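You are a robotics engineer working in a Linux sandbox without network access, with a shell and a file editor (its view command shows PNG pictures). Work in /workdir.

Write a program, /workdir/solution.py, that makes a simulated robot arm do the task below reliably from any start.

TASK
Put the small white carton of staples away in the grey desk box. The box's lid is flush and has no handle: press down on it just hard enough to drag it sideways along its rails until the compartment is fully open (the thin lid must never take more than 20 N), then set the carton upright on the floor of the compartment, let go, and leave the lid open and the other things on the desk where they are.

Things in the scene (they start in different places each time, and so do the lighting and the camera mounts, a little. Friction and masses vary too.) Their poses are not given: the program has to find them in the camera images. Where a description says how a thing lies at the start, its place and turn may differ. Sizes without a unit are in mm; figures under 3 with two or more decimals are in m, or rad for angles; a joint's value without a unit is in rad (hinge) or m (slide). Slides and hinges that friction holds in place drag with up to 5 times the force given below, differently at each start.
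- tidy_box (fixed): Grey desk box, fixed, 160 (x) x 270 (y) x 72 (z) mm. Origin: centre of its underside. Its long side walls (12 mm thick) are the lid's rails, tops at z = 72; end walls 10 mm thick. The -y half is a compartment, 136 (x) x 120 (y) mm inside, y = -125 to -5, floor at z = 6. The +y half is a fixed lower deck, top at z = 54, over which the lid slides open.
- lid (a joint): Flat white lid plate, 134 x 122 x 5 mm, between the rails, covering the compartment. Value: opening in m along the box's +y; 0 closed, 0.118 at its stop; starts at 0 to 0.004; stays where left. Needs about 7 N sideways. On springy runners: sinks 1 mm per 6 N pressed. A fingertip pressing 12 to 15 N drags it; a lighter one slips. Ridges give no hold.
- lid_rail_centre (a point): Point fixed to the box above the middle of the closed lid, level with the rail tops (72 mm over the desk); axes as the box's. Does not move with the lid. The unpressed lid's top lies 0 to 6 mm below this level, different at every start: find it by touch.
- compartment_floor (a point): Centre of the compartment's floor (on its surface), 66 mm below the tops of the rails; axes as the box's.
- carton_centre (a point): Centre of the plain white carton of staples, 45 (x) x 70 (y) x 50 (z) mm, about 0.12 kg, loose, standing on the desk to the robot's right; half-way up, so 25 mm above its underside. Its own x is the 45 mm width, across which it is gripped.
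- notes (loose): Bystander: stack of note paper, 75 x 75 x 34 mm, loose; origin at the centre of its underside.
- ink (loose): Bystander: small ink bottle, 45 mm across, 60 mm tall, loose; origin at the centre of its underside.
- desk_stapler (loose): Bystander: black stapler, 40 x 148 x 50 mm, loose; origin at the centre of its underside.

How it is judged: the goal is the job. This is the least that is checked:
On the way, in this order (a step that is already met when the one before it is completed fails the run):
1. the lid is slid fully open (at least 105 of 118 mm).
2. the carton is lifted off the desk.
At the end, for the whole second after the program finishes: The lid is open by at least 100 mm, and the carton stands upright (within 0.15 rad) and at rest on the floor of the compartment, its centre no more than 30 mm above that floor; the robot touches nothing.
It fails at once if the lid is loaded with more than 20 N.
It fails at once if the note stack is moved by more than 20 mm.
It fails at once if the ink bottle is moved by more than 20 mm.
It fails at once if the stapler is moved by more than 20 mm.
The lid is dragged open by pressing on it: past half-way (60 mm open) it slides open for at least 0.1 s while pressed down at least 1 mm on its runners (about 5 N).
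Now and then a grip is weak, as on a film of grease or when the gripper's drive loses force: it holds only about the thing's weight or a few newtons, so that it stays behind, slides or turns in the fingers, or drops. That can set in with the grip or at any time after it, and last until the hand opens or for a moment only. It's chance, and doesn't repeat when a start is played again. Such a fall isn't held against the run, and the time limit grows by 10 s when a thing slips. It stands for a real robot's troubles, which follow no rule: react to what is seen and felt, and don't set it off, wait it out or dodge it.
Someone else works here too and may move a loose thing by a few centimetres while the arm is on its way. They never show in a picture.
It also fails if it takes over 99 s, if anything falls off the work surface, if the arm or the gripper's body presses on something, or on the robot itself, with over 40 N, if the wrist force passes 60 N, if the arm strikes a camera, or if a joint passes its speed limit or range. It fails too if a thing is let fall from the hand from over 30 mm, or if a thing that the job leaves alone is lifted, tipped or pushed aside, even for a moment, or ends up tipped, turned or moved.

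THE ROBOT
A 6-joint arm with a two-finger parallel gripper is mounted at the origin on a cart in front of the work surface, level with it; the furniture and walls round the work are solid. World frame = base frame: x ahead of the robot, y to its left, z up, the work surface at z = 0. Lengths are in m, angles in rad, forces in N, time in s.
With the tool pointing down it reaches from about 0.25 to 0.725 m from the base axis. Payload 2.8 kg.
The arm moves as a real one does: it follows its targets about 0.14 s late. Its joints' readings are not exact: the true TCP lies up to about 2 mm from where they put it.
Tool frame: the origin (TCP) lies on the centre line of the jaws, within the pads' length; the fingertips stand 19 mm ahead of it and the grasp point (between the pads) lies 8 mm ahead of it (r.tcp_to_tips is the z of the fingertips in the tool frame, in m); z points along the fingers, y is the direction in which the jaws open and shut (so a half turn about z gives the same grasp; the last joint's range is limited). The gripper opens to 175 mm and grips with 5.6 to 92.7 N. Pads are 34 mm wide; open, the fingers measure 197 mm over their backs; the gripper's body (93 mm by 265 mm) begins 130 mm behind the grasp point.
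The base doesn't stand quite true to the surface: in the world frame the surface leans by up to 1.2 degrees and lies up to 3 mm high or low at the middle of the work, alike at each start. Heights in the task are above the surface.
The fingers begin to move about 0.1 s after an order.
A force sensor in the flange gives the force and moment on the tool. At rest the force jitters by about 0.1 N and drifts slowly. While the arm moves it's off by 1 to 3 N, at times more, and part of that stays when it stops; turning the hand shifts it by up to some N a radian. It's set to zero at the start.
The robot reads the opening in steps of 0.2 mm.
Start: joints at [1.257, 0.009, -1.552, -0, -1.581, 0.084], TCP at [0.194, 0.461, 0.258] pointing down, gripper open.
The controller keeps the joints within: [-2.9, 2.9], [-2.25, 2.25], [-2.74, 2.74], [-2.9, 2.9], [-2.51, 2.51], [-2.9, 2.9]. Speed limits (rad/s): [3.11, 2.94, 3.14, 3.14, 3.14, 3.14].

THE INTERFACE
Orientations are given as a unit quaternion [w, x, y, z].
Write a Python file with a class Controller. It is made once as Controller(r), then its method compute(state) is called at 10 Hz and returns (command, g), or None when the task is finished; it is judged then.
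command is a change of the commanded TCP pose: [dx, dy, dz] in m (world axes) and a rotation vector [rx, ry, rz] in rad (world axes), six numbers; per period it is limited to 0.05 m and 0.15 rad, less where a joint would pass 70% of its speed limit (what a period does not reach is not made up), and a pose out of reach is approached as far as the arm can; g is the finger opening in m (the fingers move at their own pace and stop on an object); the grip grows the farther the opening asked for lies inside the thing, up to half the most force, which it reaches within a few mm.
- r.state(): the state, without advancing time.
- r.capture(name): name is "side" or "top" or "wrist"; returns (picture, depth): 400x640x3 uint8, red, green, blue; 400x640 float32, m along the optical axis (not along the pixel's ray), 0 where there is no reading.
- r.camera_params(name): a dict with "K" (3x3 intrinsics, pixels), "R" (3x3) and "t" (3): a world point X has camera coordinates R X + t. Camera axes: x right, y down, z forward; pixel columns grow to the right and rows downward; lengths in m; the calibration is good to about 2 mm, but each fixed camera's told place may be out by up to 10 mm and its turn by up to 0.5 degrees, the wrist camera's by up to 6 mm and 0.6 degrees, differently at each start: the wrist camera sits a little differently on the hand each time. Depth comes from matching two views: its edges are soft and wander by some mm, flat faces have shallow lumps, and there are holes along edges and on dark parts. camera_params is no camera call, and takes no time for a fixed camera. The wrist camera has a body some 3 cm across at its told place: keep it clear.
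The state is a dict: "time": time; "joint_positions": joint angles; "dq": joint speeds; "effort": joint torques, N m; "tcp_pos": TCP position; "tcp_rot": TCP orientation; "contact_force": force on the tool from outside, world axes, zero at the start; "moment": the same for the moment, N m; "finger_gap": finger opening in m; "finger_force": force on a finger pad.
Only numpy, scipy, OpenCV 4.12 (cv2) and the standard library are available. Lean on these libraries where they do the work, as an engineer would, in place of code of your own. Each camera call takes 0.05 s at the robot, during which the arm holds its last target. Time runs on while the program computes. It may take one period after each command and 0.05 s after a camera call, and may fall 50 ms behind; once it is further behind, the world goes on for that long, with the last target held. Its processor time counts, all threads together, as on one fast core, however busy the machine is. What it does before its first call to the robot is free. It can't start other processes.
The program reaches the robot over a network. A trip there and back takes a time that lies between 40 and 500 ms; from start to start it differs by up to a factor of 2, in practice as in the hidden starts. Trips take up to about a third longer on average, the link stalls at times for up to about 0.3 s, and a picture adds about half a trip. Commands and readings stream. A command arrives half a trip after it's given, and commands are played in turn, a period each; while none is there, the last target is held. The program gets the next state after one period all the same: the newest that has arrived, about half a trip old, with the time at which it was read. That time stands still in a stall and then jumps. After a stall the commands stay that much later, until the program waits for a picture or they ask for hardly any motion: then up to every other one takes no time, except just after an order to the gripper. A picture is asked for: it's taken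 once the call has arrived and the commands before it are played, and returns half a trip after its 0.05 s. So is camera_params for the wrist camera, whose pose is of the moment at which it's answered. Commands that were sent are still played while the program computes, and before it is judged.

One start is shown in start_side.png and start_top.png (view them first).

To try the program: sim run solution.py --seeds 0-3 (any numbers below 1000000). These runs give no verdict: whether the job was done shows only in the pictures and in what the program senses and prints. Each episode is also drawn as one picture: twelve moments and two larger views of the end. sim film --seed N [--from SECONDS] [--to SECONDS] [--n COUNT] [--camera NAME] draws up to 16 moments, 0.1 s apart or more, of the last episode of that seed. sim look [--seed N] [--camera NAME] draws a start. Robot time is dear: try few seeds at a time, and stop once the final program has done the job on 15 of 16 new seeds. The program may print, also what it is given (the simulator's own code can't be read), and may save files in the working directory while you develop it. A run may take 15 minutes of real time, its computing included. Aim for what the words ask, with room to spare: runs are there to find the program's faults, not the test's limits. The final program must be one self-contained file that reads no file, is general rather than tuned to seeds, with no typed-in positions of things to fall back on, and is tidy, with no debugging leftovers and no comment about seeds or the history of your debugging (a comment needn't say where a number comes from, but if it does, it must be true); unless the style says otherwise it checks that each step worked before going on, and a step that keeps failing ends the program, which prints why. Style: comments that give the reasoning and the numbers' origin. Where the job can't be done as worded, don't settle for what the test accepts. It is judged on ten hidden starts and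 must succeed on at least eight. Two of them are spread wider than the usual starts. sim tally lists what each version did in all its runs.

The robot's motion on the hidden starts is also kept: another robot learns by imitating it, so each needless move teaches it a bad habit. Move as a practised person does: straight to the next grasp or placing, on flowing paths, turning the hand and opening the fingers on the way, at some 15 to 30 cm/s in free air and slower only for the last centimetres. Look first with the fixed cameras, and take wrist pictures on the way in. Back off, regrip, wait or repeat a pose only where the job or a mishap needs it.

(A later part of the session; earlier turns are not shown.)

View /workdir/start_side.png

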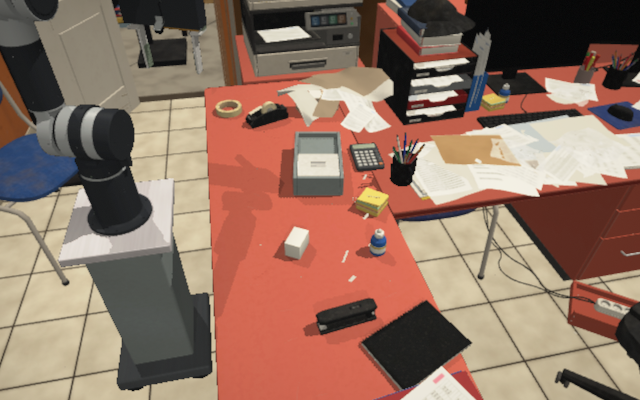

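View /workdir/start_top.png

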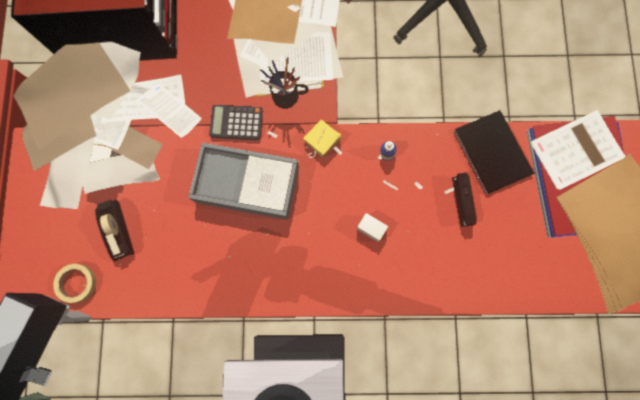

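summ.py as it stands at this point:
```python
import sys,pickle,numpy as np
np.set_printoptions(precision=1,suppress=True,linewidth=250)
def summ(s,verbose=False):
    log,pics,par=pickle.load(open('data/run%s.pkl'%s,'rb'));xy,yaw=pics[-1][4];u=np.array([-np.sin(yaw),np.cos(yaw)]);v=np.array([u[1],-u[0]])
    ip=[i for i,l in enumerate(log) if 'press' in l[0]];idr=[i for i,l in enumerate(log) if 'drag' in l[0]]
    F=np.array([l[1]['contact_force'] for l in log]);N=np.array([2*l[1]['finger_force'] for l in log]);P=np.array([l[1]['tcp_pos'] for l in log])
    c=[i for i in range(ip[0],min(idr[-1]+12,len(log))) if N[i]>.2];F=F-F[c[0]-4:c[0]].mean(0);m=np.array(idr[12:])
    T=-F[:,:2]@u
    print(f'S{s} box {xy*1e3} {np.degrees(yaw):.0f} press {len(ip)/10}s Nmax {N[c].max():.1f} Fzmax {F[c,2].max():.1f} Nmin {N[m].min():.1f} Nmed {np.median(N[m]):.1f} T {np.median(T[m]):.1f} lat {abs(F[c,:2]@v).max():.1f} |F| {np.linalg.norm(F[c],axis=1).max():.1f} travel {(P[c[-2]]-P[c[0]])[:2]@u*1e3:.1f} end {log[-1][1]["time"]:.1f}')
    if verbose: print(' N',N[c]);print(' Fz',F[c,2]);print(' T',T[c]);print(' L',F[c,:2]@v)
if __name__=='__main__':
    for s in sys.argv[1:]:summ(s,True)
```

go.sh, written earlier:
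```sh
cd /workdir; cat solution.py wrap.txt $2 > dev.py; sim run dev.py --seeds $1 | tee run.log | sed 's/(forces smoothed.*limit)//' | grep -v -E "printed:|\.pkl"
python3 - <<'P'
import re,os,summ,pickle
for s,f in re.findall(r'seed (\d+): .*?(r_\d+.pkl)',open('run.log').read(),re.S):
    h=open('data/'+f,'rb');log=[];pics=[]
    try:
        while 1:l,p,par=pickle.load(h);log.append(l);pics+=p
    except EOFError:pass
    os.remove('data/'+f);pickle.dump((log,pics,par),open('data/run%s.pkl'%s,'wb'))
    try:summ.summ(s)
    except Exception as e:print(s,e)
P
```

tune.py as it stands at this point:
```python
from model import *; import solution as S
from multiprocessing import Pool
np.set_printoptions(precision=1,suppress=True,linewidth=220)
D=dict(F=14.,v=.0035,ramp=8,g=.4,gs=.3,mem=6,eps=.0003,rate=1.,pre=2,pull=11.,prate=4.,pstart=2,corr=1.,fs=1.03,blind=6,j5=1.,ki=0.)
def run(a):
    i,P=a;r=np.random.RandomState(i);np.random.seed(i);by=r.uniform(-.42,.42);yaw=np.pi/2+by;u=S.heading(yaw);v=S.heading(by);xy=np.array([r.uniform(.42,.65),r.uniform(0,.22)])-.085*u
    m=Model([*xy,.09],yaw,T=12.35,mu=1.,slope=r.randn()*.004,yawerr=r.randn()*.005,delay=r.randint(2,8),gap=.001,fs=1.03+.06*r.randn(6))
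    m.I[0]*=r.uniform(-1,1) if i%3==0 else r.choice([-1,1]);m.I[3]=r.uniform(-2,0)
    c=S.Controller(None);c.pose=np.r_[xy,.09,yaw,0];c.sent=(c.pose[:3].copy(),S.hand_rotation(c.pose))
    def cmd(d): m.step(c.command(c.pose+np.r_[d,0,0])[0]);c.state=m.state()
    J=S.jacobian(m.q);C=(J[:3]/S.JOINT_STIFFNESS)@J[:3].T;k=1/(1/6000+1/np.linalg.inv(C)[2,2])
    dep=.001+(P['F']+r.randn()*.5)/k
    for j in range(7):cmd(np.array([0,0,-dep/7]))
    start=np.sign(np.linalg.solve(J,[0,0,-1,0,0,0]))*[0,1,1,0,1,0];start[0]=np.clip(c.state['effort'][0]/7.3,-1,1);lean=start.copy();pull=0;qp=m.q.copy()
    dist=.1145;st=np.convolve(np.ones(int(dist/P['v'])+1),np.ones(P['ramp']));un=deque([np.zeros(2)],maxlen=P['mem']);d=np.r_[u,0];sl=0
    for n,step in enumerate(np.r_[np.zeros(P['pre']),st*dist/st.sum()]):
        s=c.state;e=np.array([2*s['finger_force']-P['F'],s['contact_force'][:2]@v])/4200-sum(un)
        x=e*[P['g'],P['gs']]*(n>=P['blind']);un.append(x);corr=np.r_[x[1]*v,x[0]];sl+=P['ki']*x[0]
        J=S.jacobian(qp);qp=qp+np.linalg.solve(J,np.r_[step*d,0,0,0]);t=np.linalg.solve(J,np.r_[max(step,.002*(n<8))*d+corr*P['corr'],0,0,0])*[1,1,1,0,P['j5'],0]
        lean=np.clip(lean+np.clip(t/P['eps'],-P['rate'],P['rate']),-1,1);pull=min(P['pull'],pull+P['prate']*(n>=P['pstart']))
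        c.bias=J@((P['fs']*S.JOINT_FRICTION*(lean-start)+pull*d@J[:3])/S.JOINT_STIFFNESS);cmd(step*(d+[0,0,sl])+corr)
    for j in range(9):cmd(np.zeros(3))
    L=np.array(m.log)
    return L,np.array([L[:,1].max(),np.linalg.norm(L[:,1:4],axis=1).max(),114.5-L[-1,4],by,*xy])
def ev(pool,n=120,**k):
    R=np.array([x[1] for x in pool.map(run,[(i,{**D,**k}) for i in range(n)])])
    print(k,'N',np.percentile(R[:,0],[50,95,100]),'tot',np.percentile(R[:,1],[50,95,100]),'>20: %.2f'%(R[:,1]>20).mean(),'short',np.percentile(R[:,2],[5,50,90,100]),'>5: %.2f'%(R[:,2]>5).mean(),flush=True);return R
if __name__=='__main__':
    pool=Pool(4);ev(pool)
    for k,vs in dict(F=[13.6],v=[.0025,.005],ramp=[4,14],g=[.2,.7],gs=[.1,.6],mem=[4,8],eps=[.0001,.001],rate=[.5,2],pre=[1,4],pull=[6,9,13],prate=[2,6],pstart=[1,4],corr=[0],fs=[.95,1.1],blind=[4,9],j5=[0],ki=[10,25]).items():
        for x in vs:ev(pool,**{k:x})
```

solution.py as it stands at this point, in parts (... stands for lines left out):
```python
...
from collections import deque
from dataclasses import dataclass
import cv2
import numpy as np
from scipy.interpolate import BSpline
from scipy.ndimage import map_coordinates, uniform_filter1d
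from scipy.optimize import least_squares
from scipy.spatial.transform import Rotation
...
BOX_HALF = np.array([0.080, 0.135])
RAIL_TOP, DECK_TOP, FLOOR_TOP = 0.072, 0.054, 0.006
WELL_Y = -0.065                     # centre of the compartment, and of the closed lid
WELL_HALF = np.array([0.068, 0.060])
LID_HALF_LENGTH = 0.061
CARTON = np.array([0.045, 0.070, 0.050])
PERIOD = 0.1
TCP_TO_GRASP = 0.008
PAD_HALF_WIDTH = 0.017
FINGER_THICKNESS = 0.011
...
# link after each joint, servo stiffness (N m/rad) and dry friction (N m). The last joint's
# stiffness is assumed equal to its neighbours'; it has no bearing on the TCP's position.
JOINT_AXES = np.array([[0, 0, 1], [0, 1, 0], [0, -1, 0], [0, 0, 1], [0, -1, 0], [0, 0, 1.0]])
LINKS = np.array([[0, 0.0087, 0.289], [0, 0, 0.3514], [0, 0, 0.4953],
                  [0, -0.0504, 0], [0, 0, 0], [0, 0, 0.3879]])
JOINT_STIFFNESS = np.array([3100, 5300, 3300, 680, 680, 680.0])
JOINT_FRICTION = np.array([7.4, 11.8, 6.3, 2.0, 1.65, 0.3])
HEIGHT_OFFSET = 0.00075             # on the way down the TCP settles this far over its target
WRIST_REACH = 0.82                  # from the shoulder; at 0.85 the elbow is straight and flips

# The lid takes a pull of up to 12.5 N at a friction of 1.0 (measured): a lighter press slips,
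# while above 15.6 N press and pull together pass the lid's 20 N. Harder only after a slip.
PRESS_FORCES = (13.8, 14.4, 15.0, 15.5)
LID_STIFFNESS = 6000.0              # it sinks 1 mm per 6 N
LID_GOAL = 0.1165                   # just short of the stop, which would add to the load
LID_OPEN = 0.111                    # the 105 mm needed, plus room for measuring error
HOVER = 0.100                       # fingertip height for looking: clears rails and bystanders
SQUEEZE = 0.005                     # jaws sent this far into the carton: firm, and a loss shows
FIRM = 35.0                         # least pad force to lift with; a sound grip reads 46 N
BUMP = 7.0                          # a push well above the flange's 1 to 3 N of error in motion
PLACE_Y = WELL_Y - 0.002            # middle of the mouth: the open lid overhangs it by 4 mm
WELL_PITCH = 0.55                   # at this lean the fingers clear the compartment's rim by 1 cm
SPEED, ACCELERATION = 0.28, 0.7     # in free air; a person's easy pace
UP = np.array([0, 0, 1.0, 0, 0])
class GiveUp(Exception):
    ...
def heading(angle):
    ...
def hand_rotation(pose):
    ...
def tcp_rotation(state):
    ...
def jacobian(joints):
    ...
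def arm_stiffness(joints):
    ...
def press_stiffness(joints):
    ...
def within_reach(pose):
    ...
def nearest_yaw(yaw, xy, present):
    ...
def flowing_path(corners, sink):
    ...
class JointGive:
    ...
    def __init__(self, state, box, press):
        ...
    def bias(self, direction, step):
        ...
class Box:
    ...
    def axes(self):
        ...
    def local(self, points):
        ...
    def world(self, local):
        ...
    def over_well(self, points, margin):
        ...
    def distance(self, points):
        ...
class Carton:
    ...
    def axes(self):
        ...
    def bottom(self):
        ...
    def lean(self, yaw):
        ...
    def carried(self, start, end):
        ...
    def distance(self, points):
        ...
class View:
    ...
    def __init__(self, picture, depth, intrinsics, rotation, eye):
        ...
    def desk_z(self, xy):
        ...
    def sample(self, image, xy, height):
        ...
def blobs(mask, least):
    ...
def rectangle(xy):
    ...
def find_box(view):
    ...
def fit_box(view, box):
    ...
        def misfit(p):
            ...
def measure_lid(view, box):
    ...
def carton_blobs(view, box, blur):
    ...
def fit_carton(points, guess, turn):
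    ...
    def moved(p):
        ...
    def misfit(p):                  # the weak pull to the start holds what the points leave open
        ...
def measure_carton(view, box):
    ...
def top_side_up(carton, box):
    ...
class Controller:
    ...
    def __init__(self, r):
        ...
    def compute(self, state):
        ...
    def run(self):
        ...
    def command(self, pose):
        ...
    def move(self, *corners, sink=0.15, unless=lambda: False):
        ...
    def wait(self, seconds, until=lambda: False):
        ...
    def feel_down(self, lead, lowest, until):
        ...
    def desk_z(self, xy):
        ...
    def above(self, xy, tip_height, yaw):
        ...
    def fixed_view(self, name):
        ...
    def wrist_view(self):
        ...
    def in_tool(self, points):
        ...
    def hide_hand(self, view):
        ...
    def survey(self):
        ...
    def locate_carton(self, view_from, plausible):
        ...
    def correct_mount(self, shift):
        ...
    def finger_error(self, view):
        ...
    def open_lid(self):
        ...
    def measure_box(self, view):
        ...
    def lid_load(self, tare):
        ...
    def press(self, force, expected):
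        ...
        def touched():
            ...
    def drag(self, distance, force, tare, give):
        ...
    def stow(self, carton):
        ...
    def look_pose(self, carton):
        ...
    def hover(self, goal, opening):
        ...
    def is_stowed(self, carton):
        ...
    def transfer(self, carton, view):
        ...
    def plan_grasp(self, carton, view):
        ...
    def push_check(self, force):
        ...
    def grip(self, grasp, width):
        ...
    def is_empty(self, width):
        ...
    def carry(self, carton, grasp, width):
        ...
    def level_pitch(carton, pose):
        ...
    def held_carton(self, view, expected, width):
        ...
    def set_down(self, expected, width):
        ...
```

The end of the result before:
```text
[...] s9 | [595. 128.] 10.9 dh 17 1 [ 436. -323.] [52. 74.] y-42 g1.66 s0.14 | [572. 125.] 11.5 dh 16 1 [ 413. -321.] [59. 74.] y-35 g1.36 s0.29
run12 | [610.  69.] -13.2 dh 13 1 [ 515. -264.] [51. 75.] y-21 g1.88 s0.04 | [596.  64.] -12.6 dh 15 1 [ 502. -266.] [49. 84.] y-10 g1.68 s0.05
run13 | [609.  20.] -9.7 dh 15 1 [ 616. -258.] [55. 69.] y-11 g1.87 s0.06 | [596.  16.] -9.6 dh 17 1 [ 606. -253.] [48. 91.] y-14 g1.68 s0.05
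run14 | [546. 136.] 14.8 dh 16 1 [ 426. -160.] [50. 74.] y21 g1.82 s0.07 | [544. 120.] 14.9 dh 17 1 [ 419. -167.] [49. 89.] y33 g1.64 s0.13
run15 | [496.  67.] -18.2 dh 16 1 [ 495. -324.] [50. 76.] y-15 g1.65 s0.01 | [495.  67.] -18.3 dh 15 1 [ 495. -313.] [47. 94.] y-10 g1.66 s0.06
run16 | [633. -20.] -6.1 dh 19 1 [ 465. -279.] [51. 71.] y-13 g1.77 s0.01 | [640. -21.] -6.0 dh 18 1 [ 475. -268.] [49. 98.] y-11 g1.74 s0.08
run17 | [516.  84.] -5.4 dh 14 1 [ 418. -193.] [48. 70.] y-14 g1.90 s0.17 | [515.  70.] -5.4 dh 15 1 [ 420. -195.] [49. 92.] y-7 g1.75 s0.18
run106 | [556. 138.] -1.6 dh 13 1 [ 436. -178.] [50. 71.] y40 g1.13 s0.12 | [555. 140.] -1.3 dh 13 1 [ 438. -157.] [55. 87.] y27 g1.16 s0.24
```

```bash
cd /workdir; bash go.sh 106-106; bash go.sh 101-101; python3 summ.py 101; python3 - <<'E'
import pickle,numpy as np
np.set_printoptions(precision=1,suppress=True,linewidth=250)
log,pics,par=pickle.load(open('data/run101.pkl','rb'))
print(np.array([l[1]['contact_force'][2] for l in log[-25:]]))
E
```

View /workdir/pics/film_47_100.png

```text
seed 106: ran (26.04 s, 0.05 s of it while the program computed)
  peaks : {'wrist_N': 18.93, 'joint_speed': 0.32}
    mount [-0.  -0.6 -0. ]
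    mount [ 0.   0.  -3.1]
    Dragged at 13.8 N: the lid is 116 mm open.
    t 15.8 carton in box frame [-107.  -315.5] bottom -2.1 tilt 0.012
    held (array([ 1.4, -0.3,  8. ]), -0.006)
    t 24.6 carton in box frame [ -0.6 -67.8] bottom 6.0 tilt 0.009
    Done: the lid is open and the carton stands in the compartment.
seed 106 drawn, picture: /workdir/pics/film_79_106.png
1 run
S106 box [553.8 144. ] -1 press 2.5s Nmax 14.4 Fzmax 14.4 Nmin 13.8 Nmed 13.8 T 12.5 lat 3.9 |F| 19.2 travel 116.4 end 24.2
seed 101: ran (26.16 s, 0.07 s of it while the program computed)
  peaks : {'wrist_N': 19.74, 'joint_speed': 0.26}
    mount [-0.   2.9  0. ]
    mount [ 0.   0.  -2.2]
    Dragged at 13.8 N: the lid is 115 mm open.
    t 15.7 carton in box frame [-196. -399.] bottom -1.2 tilt 0.010
    held (array([ 1.1, -0.4,  8.8]), -0.013)
    t 24.7 carton in box frame [  1.6 -67.6] bottom 5.4 tilt 0.013
    Done: the lid is open and the carton stands in the compartment.
seed 101 drawn, picture: /workdir/pics/film_80_101.png
1 run
S101 box [597.7 160.1] 4 press 2.1s Nmax 15.3 Fzmax 15.2 Nmin 12.7 Nmed 13.9 T 12.6 lat 4.5 |F| 19.8 travel 113.0 end 24.4
S101 box [597.7 160.1] 4 press 2.1s Nmax 15.3 Fzmax 15.2 Nmin 12.7 Nmed 13.9 T 12.6 lat 4.5 |F| 19.8 travel 113.0 end 24.4
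 N [ 2.8  5.3  8.1 10.5 12.8 13.2 13.2 13.2 13.1 13.1 13.2 13.5 13.1 12.7 12.8 12.9 13.3 13.9 14.5 14.8 14.8 14.8 15.3 15.2 14.9 14.7 14.7 14.7 14.5 14.3 14.1 14.  13.9 13.9 13.8 13.8 13.8 13.8 13.8 13.8 13.8 13.8 13.9 13.9 13.9 13.9 13.9 14.  14.
 14.  14.  13.9 13.9 13.9 12.5  3.9]
 Fz [ 2.8  5.3  8.  10.2 12.5 12.9 13.1 12.9 13.  13.1 13.  13.2 13.  12.7 12.1 12.4 13.5 13.5 14.5 14.6 14.6 14.6 15.2 14.3 14.4 14.4 14.3 14.8 15.1 14.3 13.5 13.7 13.8 13.6 13.5 13.5 12.8 12.8 13.  12.8 13.3 13.4 13.9 13.6 14.2 14.  13.5 13.3 14.3
 13.8 13.5 13.4 13.7 13.6 12.2  2.1]
 T [ 0.   0.1 -0.  -0.  -0.1 -0.1  4.6  9.3 11.8 12.  11.9 12.4 12.6 12.7 12.5 12.7 12.2 12.6 12.  12.3 12.3 12.3 11.8 12.4 12.5 12.6 12.5 12.2 12.6 12.8 12.7 12.8 12.9 12.3 12.5 12.6 12.3 12.6 13.1 12.4 12.7 13.1 12.6 12.6 12.6 12.6 12.8 12.9 12.3
 12.5 12.4 12.  12.  12.2 10.2  2.2]
 L [-1.  -1.7 -2.7 -3.6 -4.4 -4.5 -4.3 -4.1 -3.6 -2.8 -1.6  0.5  2.   2.2  4.   2.4  1.5  0.8 -0.4 -0.5 -0.5 -0.5 -1.9 -2.1 -1.6 -1.6 -1.6 -0.6 -1.2 -0.8 -0.8 -0.4 -0.5 -0.3 -0.2 -0.   0.3  0.2  0.5  0.5  0.3  0.8 -0.4 -0.1  0.6  0.5  0.5 -0.   0.5
  0.8  0.8  1.3  1.3  1.2  2.4  3. ]
[-1.5 -1.3 -1.3 -1.  -1.2 -0.9 -0.9 -1.  -0.9 -1.1  1.9  5.2  8.5 10.3  0.7  0.2  0.6  0.5  0.3 -1.3 -1.8 -1.4  0.1  1.3  0.9]
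```

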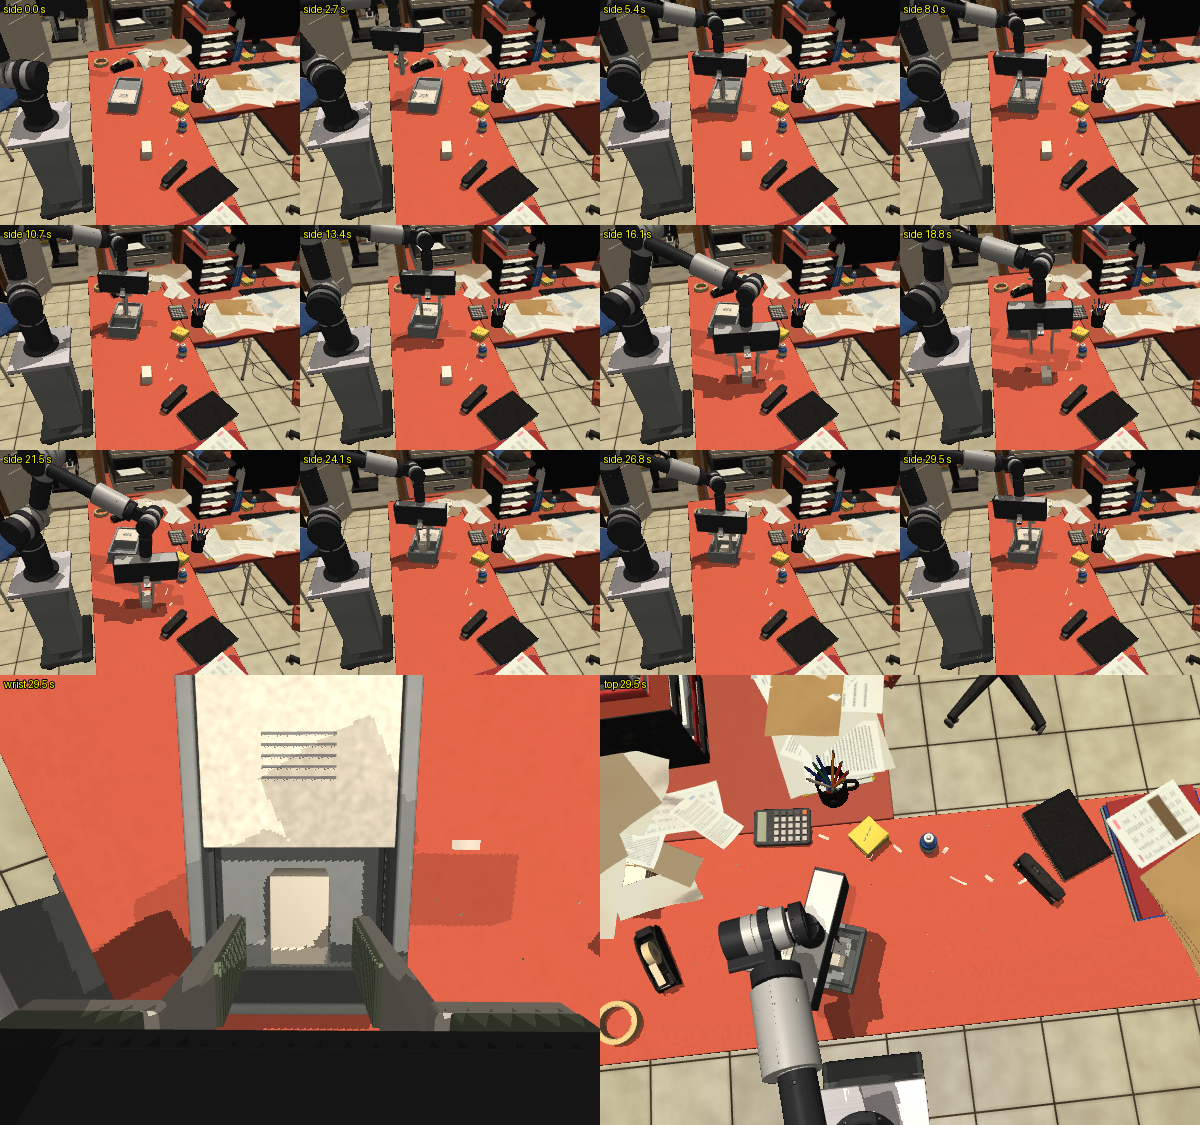

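```bash
cd /workdir; export OPENBLAS_NUM_THREADS=1; sed -i "s/x=e\*\[P\['g'\],/x=e*[P['g'] if e[0]>0 else P.get('gd',P['g']),/" tune.py; python3 -c "
from tune import *
p=Pool(4)
for k in (dict(F=13.8),dict(F=13.8,gd=.2),dict(F=13.6),dict(F=13.6,gd=.2),dict(F=13.6,gd=.2,F0=-.2),dict(F=13.6,F0=-.2),dict(F=13.5,F0=-.1,gd=.25)):ev(p,n=300,un=.6,**k)"
```

```text
{'un': 0.6, 'F': 13.8} N [14.  14.8 15.5] tot [18.7 19.4 20.1] >20: 0.00 short [0.1 0.5 0.9 6.8] >5: 0.01
{'un': 0.6, 'F': 13.8, 'gd': 0.2} N [13.9 14.7 15.5] tot [18.7 19.4 20.1] >20: 0.00 short [ 0.1  0.5  0.9 12.1] >5: 0.03
{'un': 0.6, 'F': 13.6} N [13.8 14.6 15.3] tot [18.6 19.3 20. ] >20: 0.00 short [0.1 0.5 1.  8.9] >5: 0.02
{'un': 0.6, 'F': 13.6, 'gd': 0.2} N [13.7 14.5 15.3] tot [18.5 19.2 20. ] >20: 0.00 short [ 0.1  0.5  1.6 15.5] >5: 0.05
{'un': 0.6, 'F': 13.6, 'gd': 0.2, 'F0': -0.2} N [13.8 14.5 15.3] tot [18.6 19.2 19.9] >20: 0.00 short [ 0.1  0.5  1.  15.4] >5: 0.03
{'un': 0.6, 'F': 13.6, 'F0': -0.2} N [13.9 14.7 15.3] tot [18.7 19.3 20. ] >20: 0.00 short [0.1 0.5 0.9 8.8] >5: 0.02
{'un': 0.6, 'F': 13.5, 'F0': -0.1, 'gd': 0.25} N [13.8 14.5 15.2] tot [18.6 19.2 19.8] >20: 0.00 short [ 0.1  0.5  1.1 15.8] >5: 0.04
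```

```bash
cd /workdir; sed -i 's/(13.8, 14.4, 15.0, 15.5)/(13.6, 14.2, 14.8, 15.4)/; s/HEIGHT_OFFSET = 0.00075/HEIGHT_OFFSET = 0.00085/' solution.py; awk 'length>100{print FNR": "length}' solution.py; sed -n '/^# -* seeing/,/^# -* acting/p' solution.py | grep -n -E "print|seed"; md5sum solution.py; sim run solution.py --seeds 300-307 | sed 's/(forces smoothed.*limit)//' | grep -v printed: | tee f2.log
```

```text
99901ed74a979eb34f8f751f6fef0ce4  solution.py
seed 300: ran (25.92 s)
  peaks : {'wrist_N': 18.8, 'joint_speed': 0.36}; upsets: ['carton was moved 15 mm at 3.9 s']
    Dragged at 13.6 N: the lid is 116 mm open.
    Done: the lid is open and the carton stands in the compartment.
seed 301: ran (25.3 s)
  peaks : {'wrist_N': 18.92, 'joint_speed': 0.3}; upsets: ['carton was moved 23 mm at 4.9 s']
    Dragged at 13.6 N: the lid is 116 mm open.
    Done: the lid is open and the carton stands in the compartment.
seed 302: ran (26.09 s)
  peaks : {'wrist_N': 18.63, 'joint_speed': 0.28}; upsets: ['carton was moved 35 mm at 14.1 s']
    Dragged at 13.6 N: the lid is 116 mm open.
    Done: the lid is open and the carton stands in the compartment.
seed 303: ran (26.81 s)
  peaks : {'wrist_N': 19.07, 'joint_speed': 0.3}
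    Dragged at 13.6 N: the lid is 116 mm open.
    Done: the lid is open and the carton stands in the compartment.
seed 304: ran (26.27 s)
  peaks : {'wrist_N': 18.98, 'joint_speed': 0.3}
    Dragged at 13.6 N: the lid is 116 mm open.
    Done: the lid is open and the carton stands in the compartment.
seed 305: ran (25.87 s)
  peaks : {'wrist_N': 18.8, 'joint_speed': 0.28}; upsets: ['carton was moved 32 mm at 3.5 s']
    Dragged at 13.6 N: the lid is 116 mm open.
    Done: the lid is open and the carton stands in the compartment.
seed 306: ran (25.32 s, 0.05 s of it while the program computed)
  peaks : {'wrist_N': 18.77, 'joint_speed': 0.31}; upsets: ['carton was moved 31 mm at 3.9 s']
    Dragged at 13.6 N: the lid is 115 mm open.
    Done: the lid is open and the carton stands in the compartment.
seed 307: ran (24.9 s)
  peaks : {'wrist_N': 18.77, 'joint_speed': 0.27}
    Dragged at 13.6 N: the lid is 116 mm open.
    Done: the lid is open and the carton stands in the compartment.
seed 300 drawn, picture: /workdir/pics/film_88_300.png
seed 301 drawn, picture: /workdir/pics/film_88_301.png
seed 302 drawn, picture: /workdir/pics/film_88_302.png
seed 303 drawn, picture: /workdir/pics/film_88_303.png
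seed 304 drawn, picture: /workdir/pics/film_88_304.png
seed 305 drawn, picture: /workdir/pics/film_88_305.png
seed 306 drawn, picture: /workdir/pics/film_88_306.png
seed 307 drawn, picture: /workdir/pics/film_88_307.png
8 run
```

```bash
cd /workdir; sim run solution.py --seeds 308-315 | sed 's/(forces smoothed.*limit)//' | grep -v printed: | tee f3.log | grep -v drawn; sim tally | tail -22; python3 - <<'E'
import re,cv2,numpy as np
f=re.findall(r'picture: (\S+)',open('f2.log').read()+open('f3.log').read())
im=[cv2.resize(cv2.imread(x)[675:],(660,248),interpolation=cv2.INTER_AREA) for x in f];im+=[im[0]*0]*2
cv2.imwrite('pics/m.png',np.vstack([np.hstack(im[i*3:i*3+3]) for i in range(6)]))
E
md5sum solution.py
```

View /workdir/pics/m.png

```text
seed 308: ran (25.71 s)
  peaks : {'wrist_N': 18.75, 'joint_speed': 0.27}; upsets: ['carton was moved 21 mm at 4.1 s']
    Dragged at 13.6 N: the lid is 116 mm open.
    Done: the lid is open and the carton stands in the compartment.
seed 309: ran (26.68 s)
  peaks : {'wrist_N': 18.81, 'joint_speed': 0.29}
    Dragged at 13.6 N: the lid is 117 mm open.
    Done: the lid is open and the carton stands in the compartment.
seed 310: ran (30.91 s)
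  peaks : {'wrist_N': 18.1, 'joint_speed': 0.27}
    Dragged at 13.6 N: the lid is 116 mm open.
    The carton has slipped out of the fingers: looking for it again.
    Done: the lid is open and the carton stands in the compartment.
seed 311: ran (25.5 s)
  peaks : {'wrist_N': 18.59, 'joint_speed': 0.28}
    Dragged at 13.6 N: the lid is 117 mm open.
    Done: the lid is open and the carton stands in the compartment.
seed 312: ran (28.0 s)
  peaks : {'wrist_N': 18.82, 'joint_speed': 0.24}; upsets: ['carton was moved 31 mm at 15.7 s']
    Dragged at 13.6 N: the lid is 117 mm open.
    Done: the lid is open and the carton stands in the compartment.
seed 313: ran (27.66 s)
  peaks : {'wrist_N': 19.0, 'joint_speed': 0.26}; upsets: ['carton was moved 16 mm at 15.3 s']
    Dragged at 13.6 N: the lid is 115 mm open.
    Done: the lid is open and the carton stands in the compartment.
seed 314: ran (27.14 s)
  peaks : {'wrist_N': 19.01, 'joint_speed': 0.28}; upsets: ['carton was moved 18 mm at 15.4 s']
    Dragged at 13.6 N: the lid is 116 mm open.
    Done: the lid is open and the carton stands in the compartment.
seed 315: ran (25.57 s)
  peaks : {'wrist_N': 19.24, 'joint_speed': 0.29}
    Dragged at 13.6 N: the lid is 116 mm open.
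    Done: the lid is open and the carton stands in the compartment.
8 run
versions 1-9: 57 runs
version 10, dev.py: 1 runs, on seeds 11; peak wrist force 61 N, highest fall 18 mm, largest shift of a thing to be left alone 0 mm
version 11, dev.py: 2 runs, on seeds 12-13; peak wrist force 19 N, highest fall 73 mm, largest shift of a thing to be left alone 0 mm
version 12, dev.py: 1 runs, on seeds 11; peak wrist force 19 N, highest fall 18 mm, largest shift of a thing to be left alone 0 mm
version 13, dev.py: 1 runs, on seeds 12; peak wrist force 19 N, highest fall 76 mm, largest shift of a thing to be left alone 0 mm
version 14, dev.py: 1 runs, on seeds 12; peak wrist force 19 N, highest fall 73 mm, largest shift of a thing to be left alone 0 mm
version 15, dev.py: 1 runs, on seeds 12; peak wrist force 19 N, highest fall 76 mm, largest shift of a thing to be left alone 0 mm
version 16, dev.py: 1 runs, on seeds 0; peak wrist force 19 N, highest fall 0 mm, largest shift of a thing to be left alone 0 mm
version 17, dev.py: 4 runs, on seeds 14-17; peak wrist force 19 N, highest fall 0 mm, largest shift of a thing to be left alone 0 mm
version 18, solution.py: 8 runs, on seeds 100-107; peak wrist force 61 N, highest fall 0 mm, largest shift of a thing to be left alone 0 mm
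version 19, dev.py: 1 runs, on seeds 106; peak wrist force 60 N, highest fall 0 mm, largest shift of a thing to be left alone 0 mm
version 20, dev.py: 2 runs, on seeds 101,106; peak wrist force 20 N, highest fall 0 mm, largest shift of a thing to be left alone 0 mm
version 21, solution.py as it stands: 16 runs, on seeds 300-315; peak wrist force 19 N, highest fall 0 mm, largest shift of a thing to be left alone 0 mm
99901ed74a979eb34f8f751f6fef0ce4  solution.py
```

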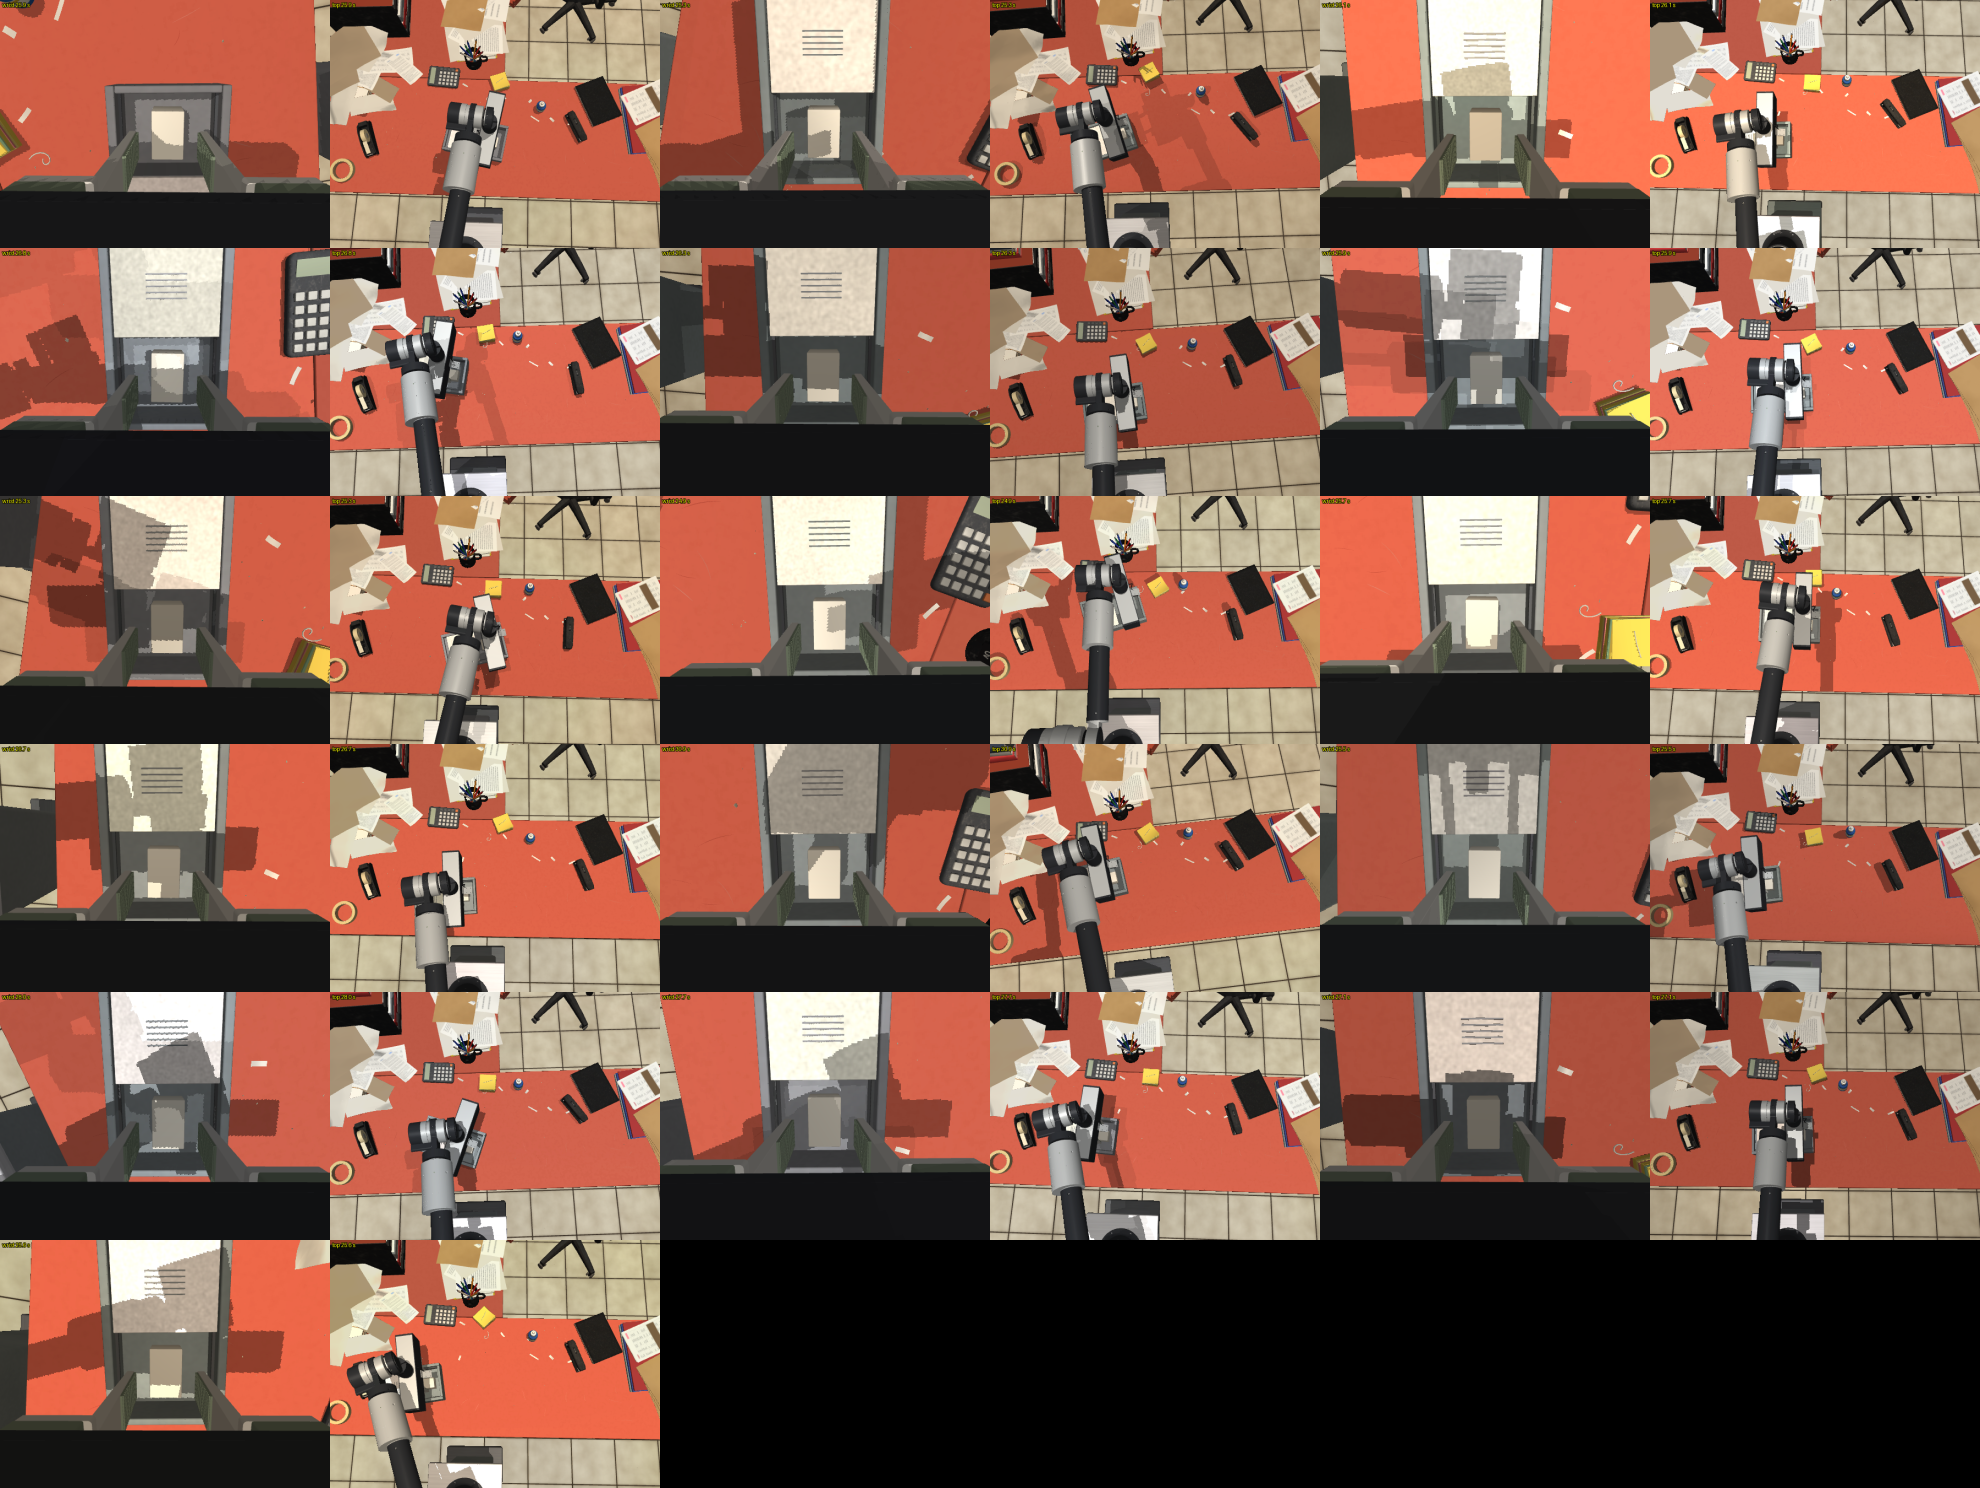

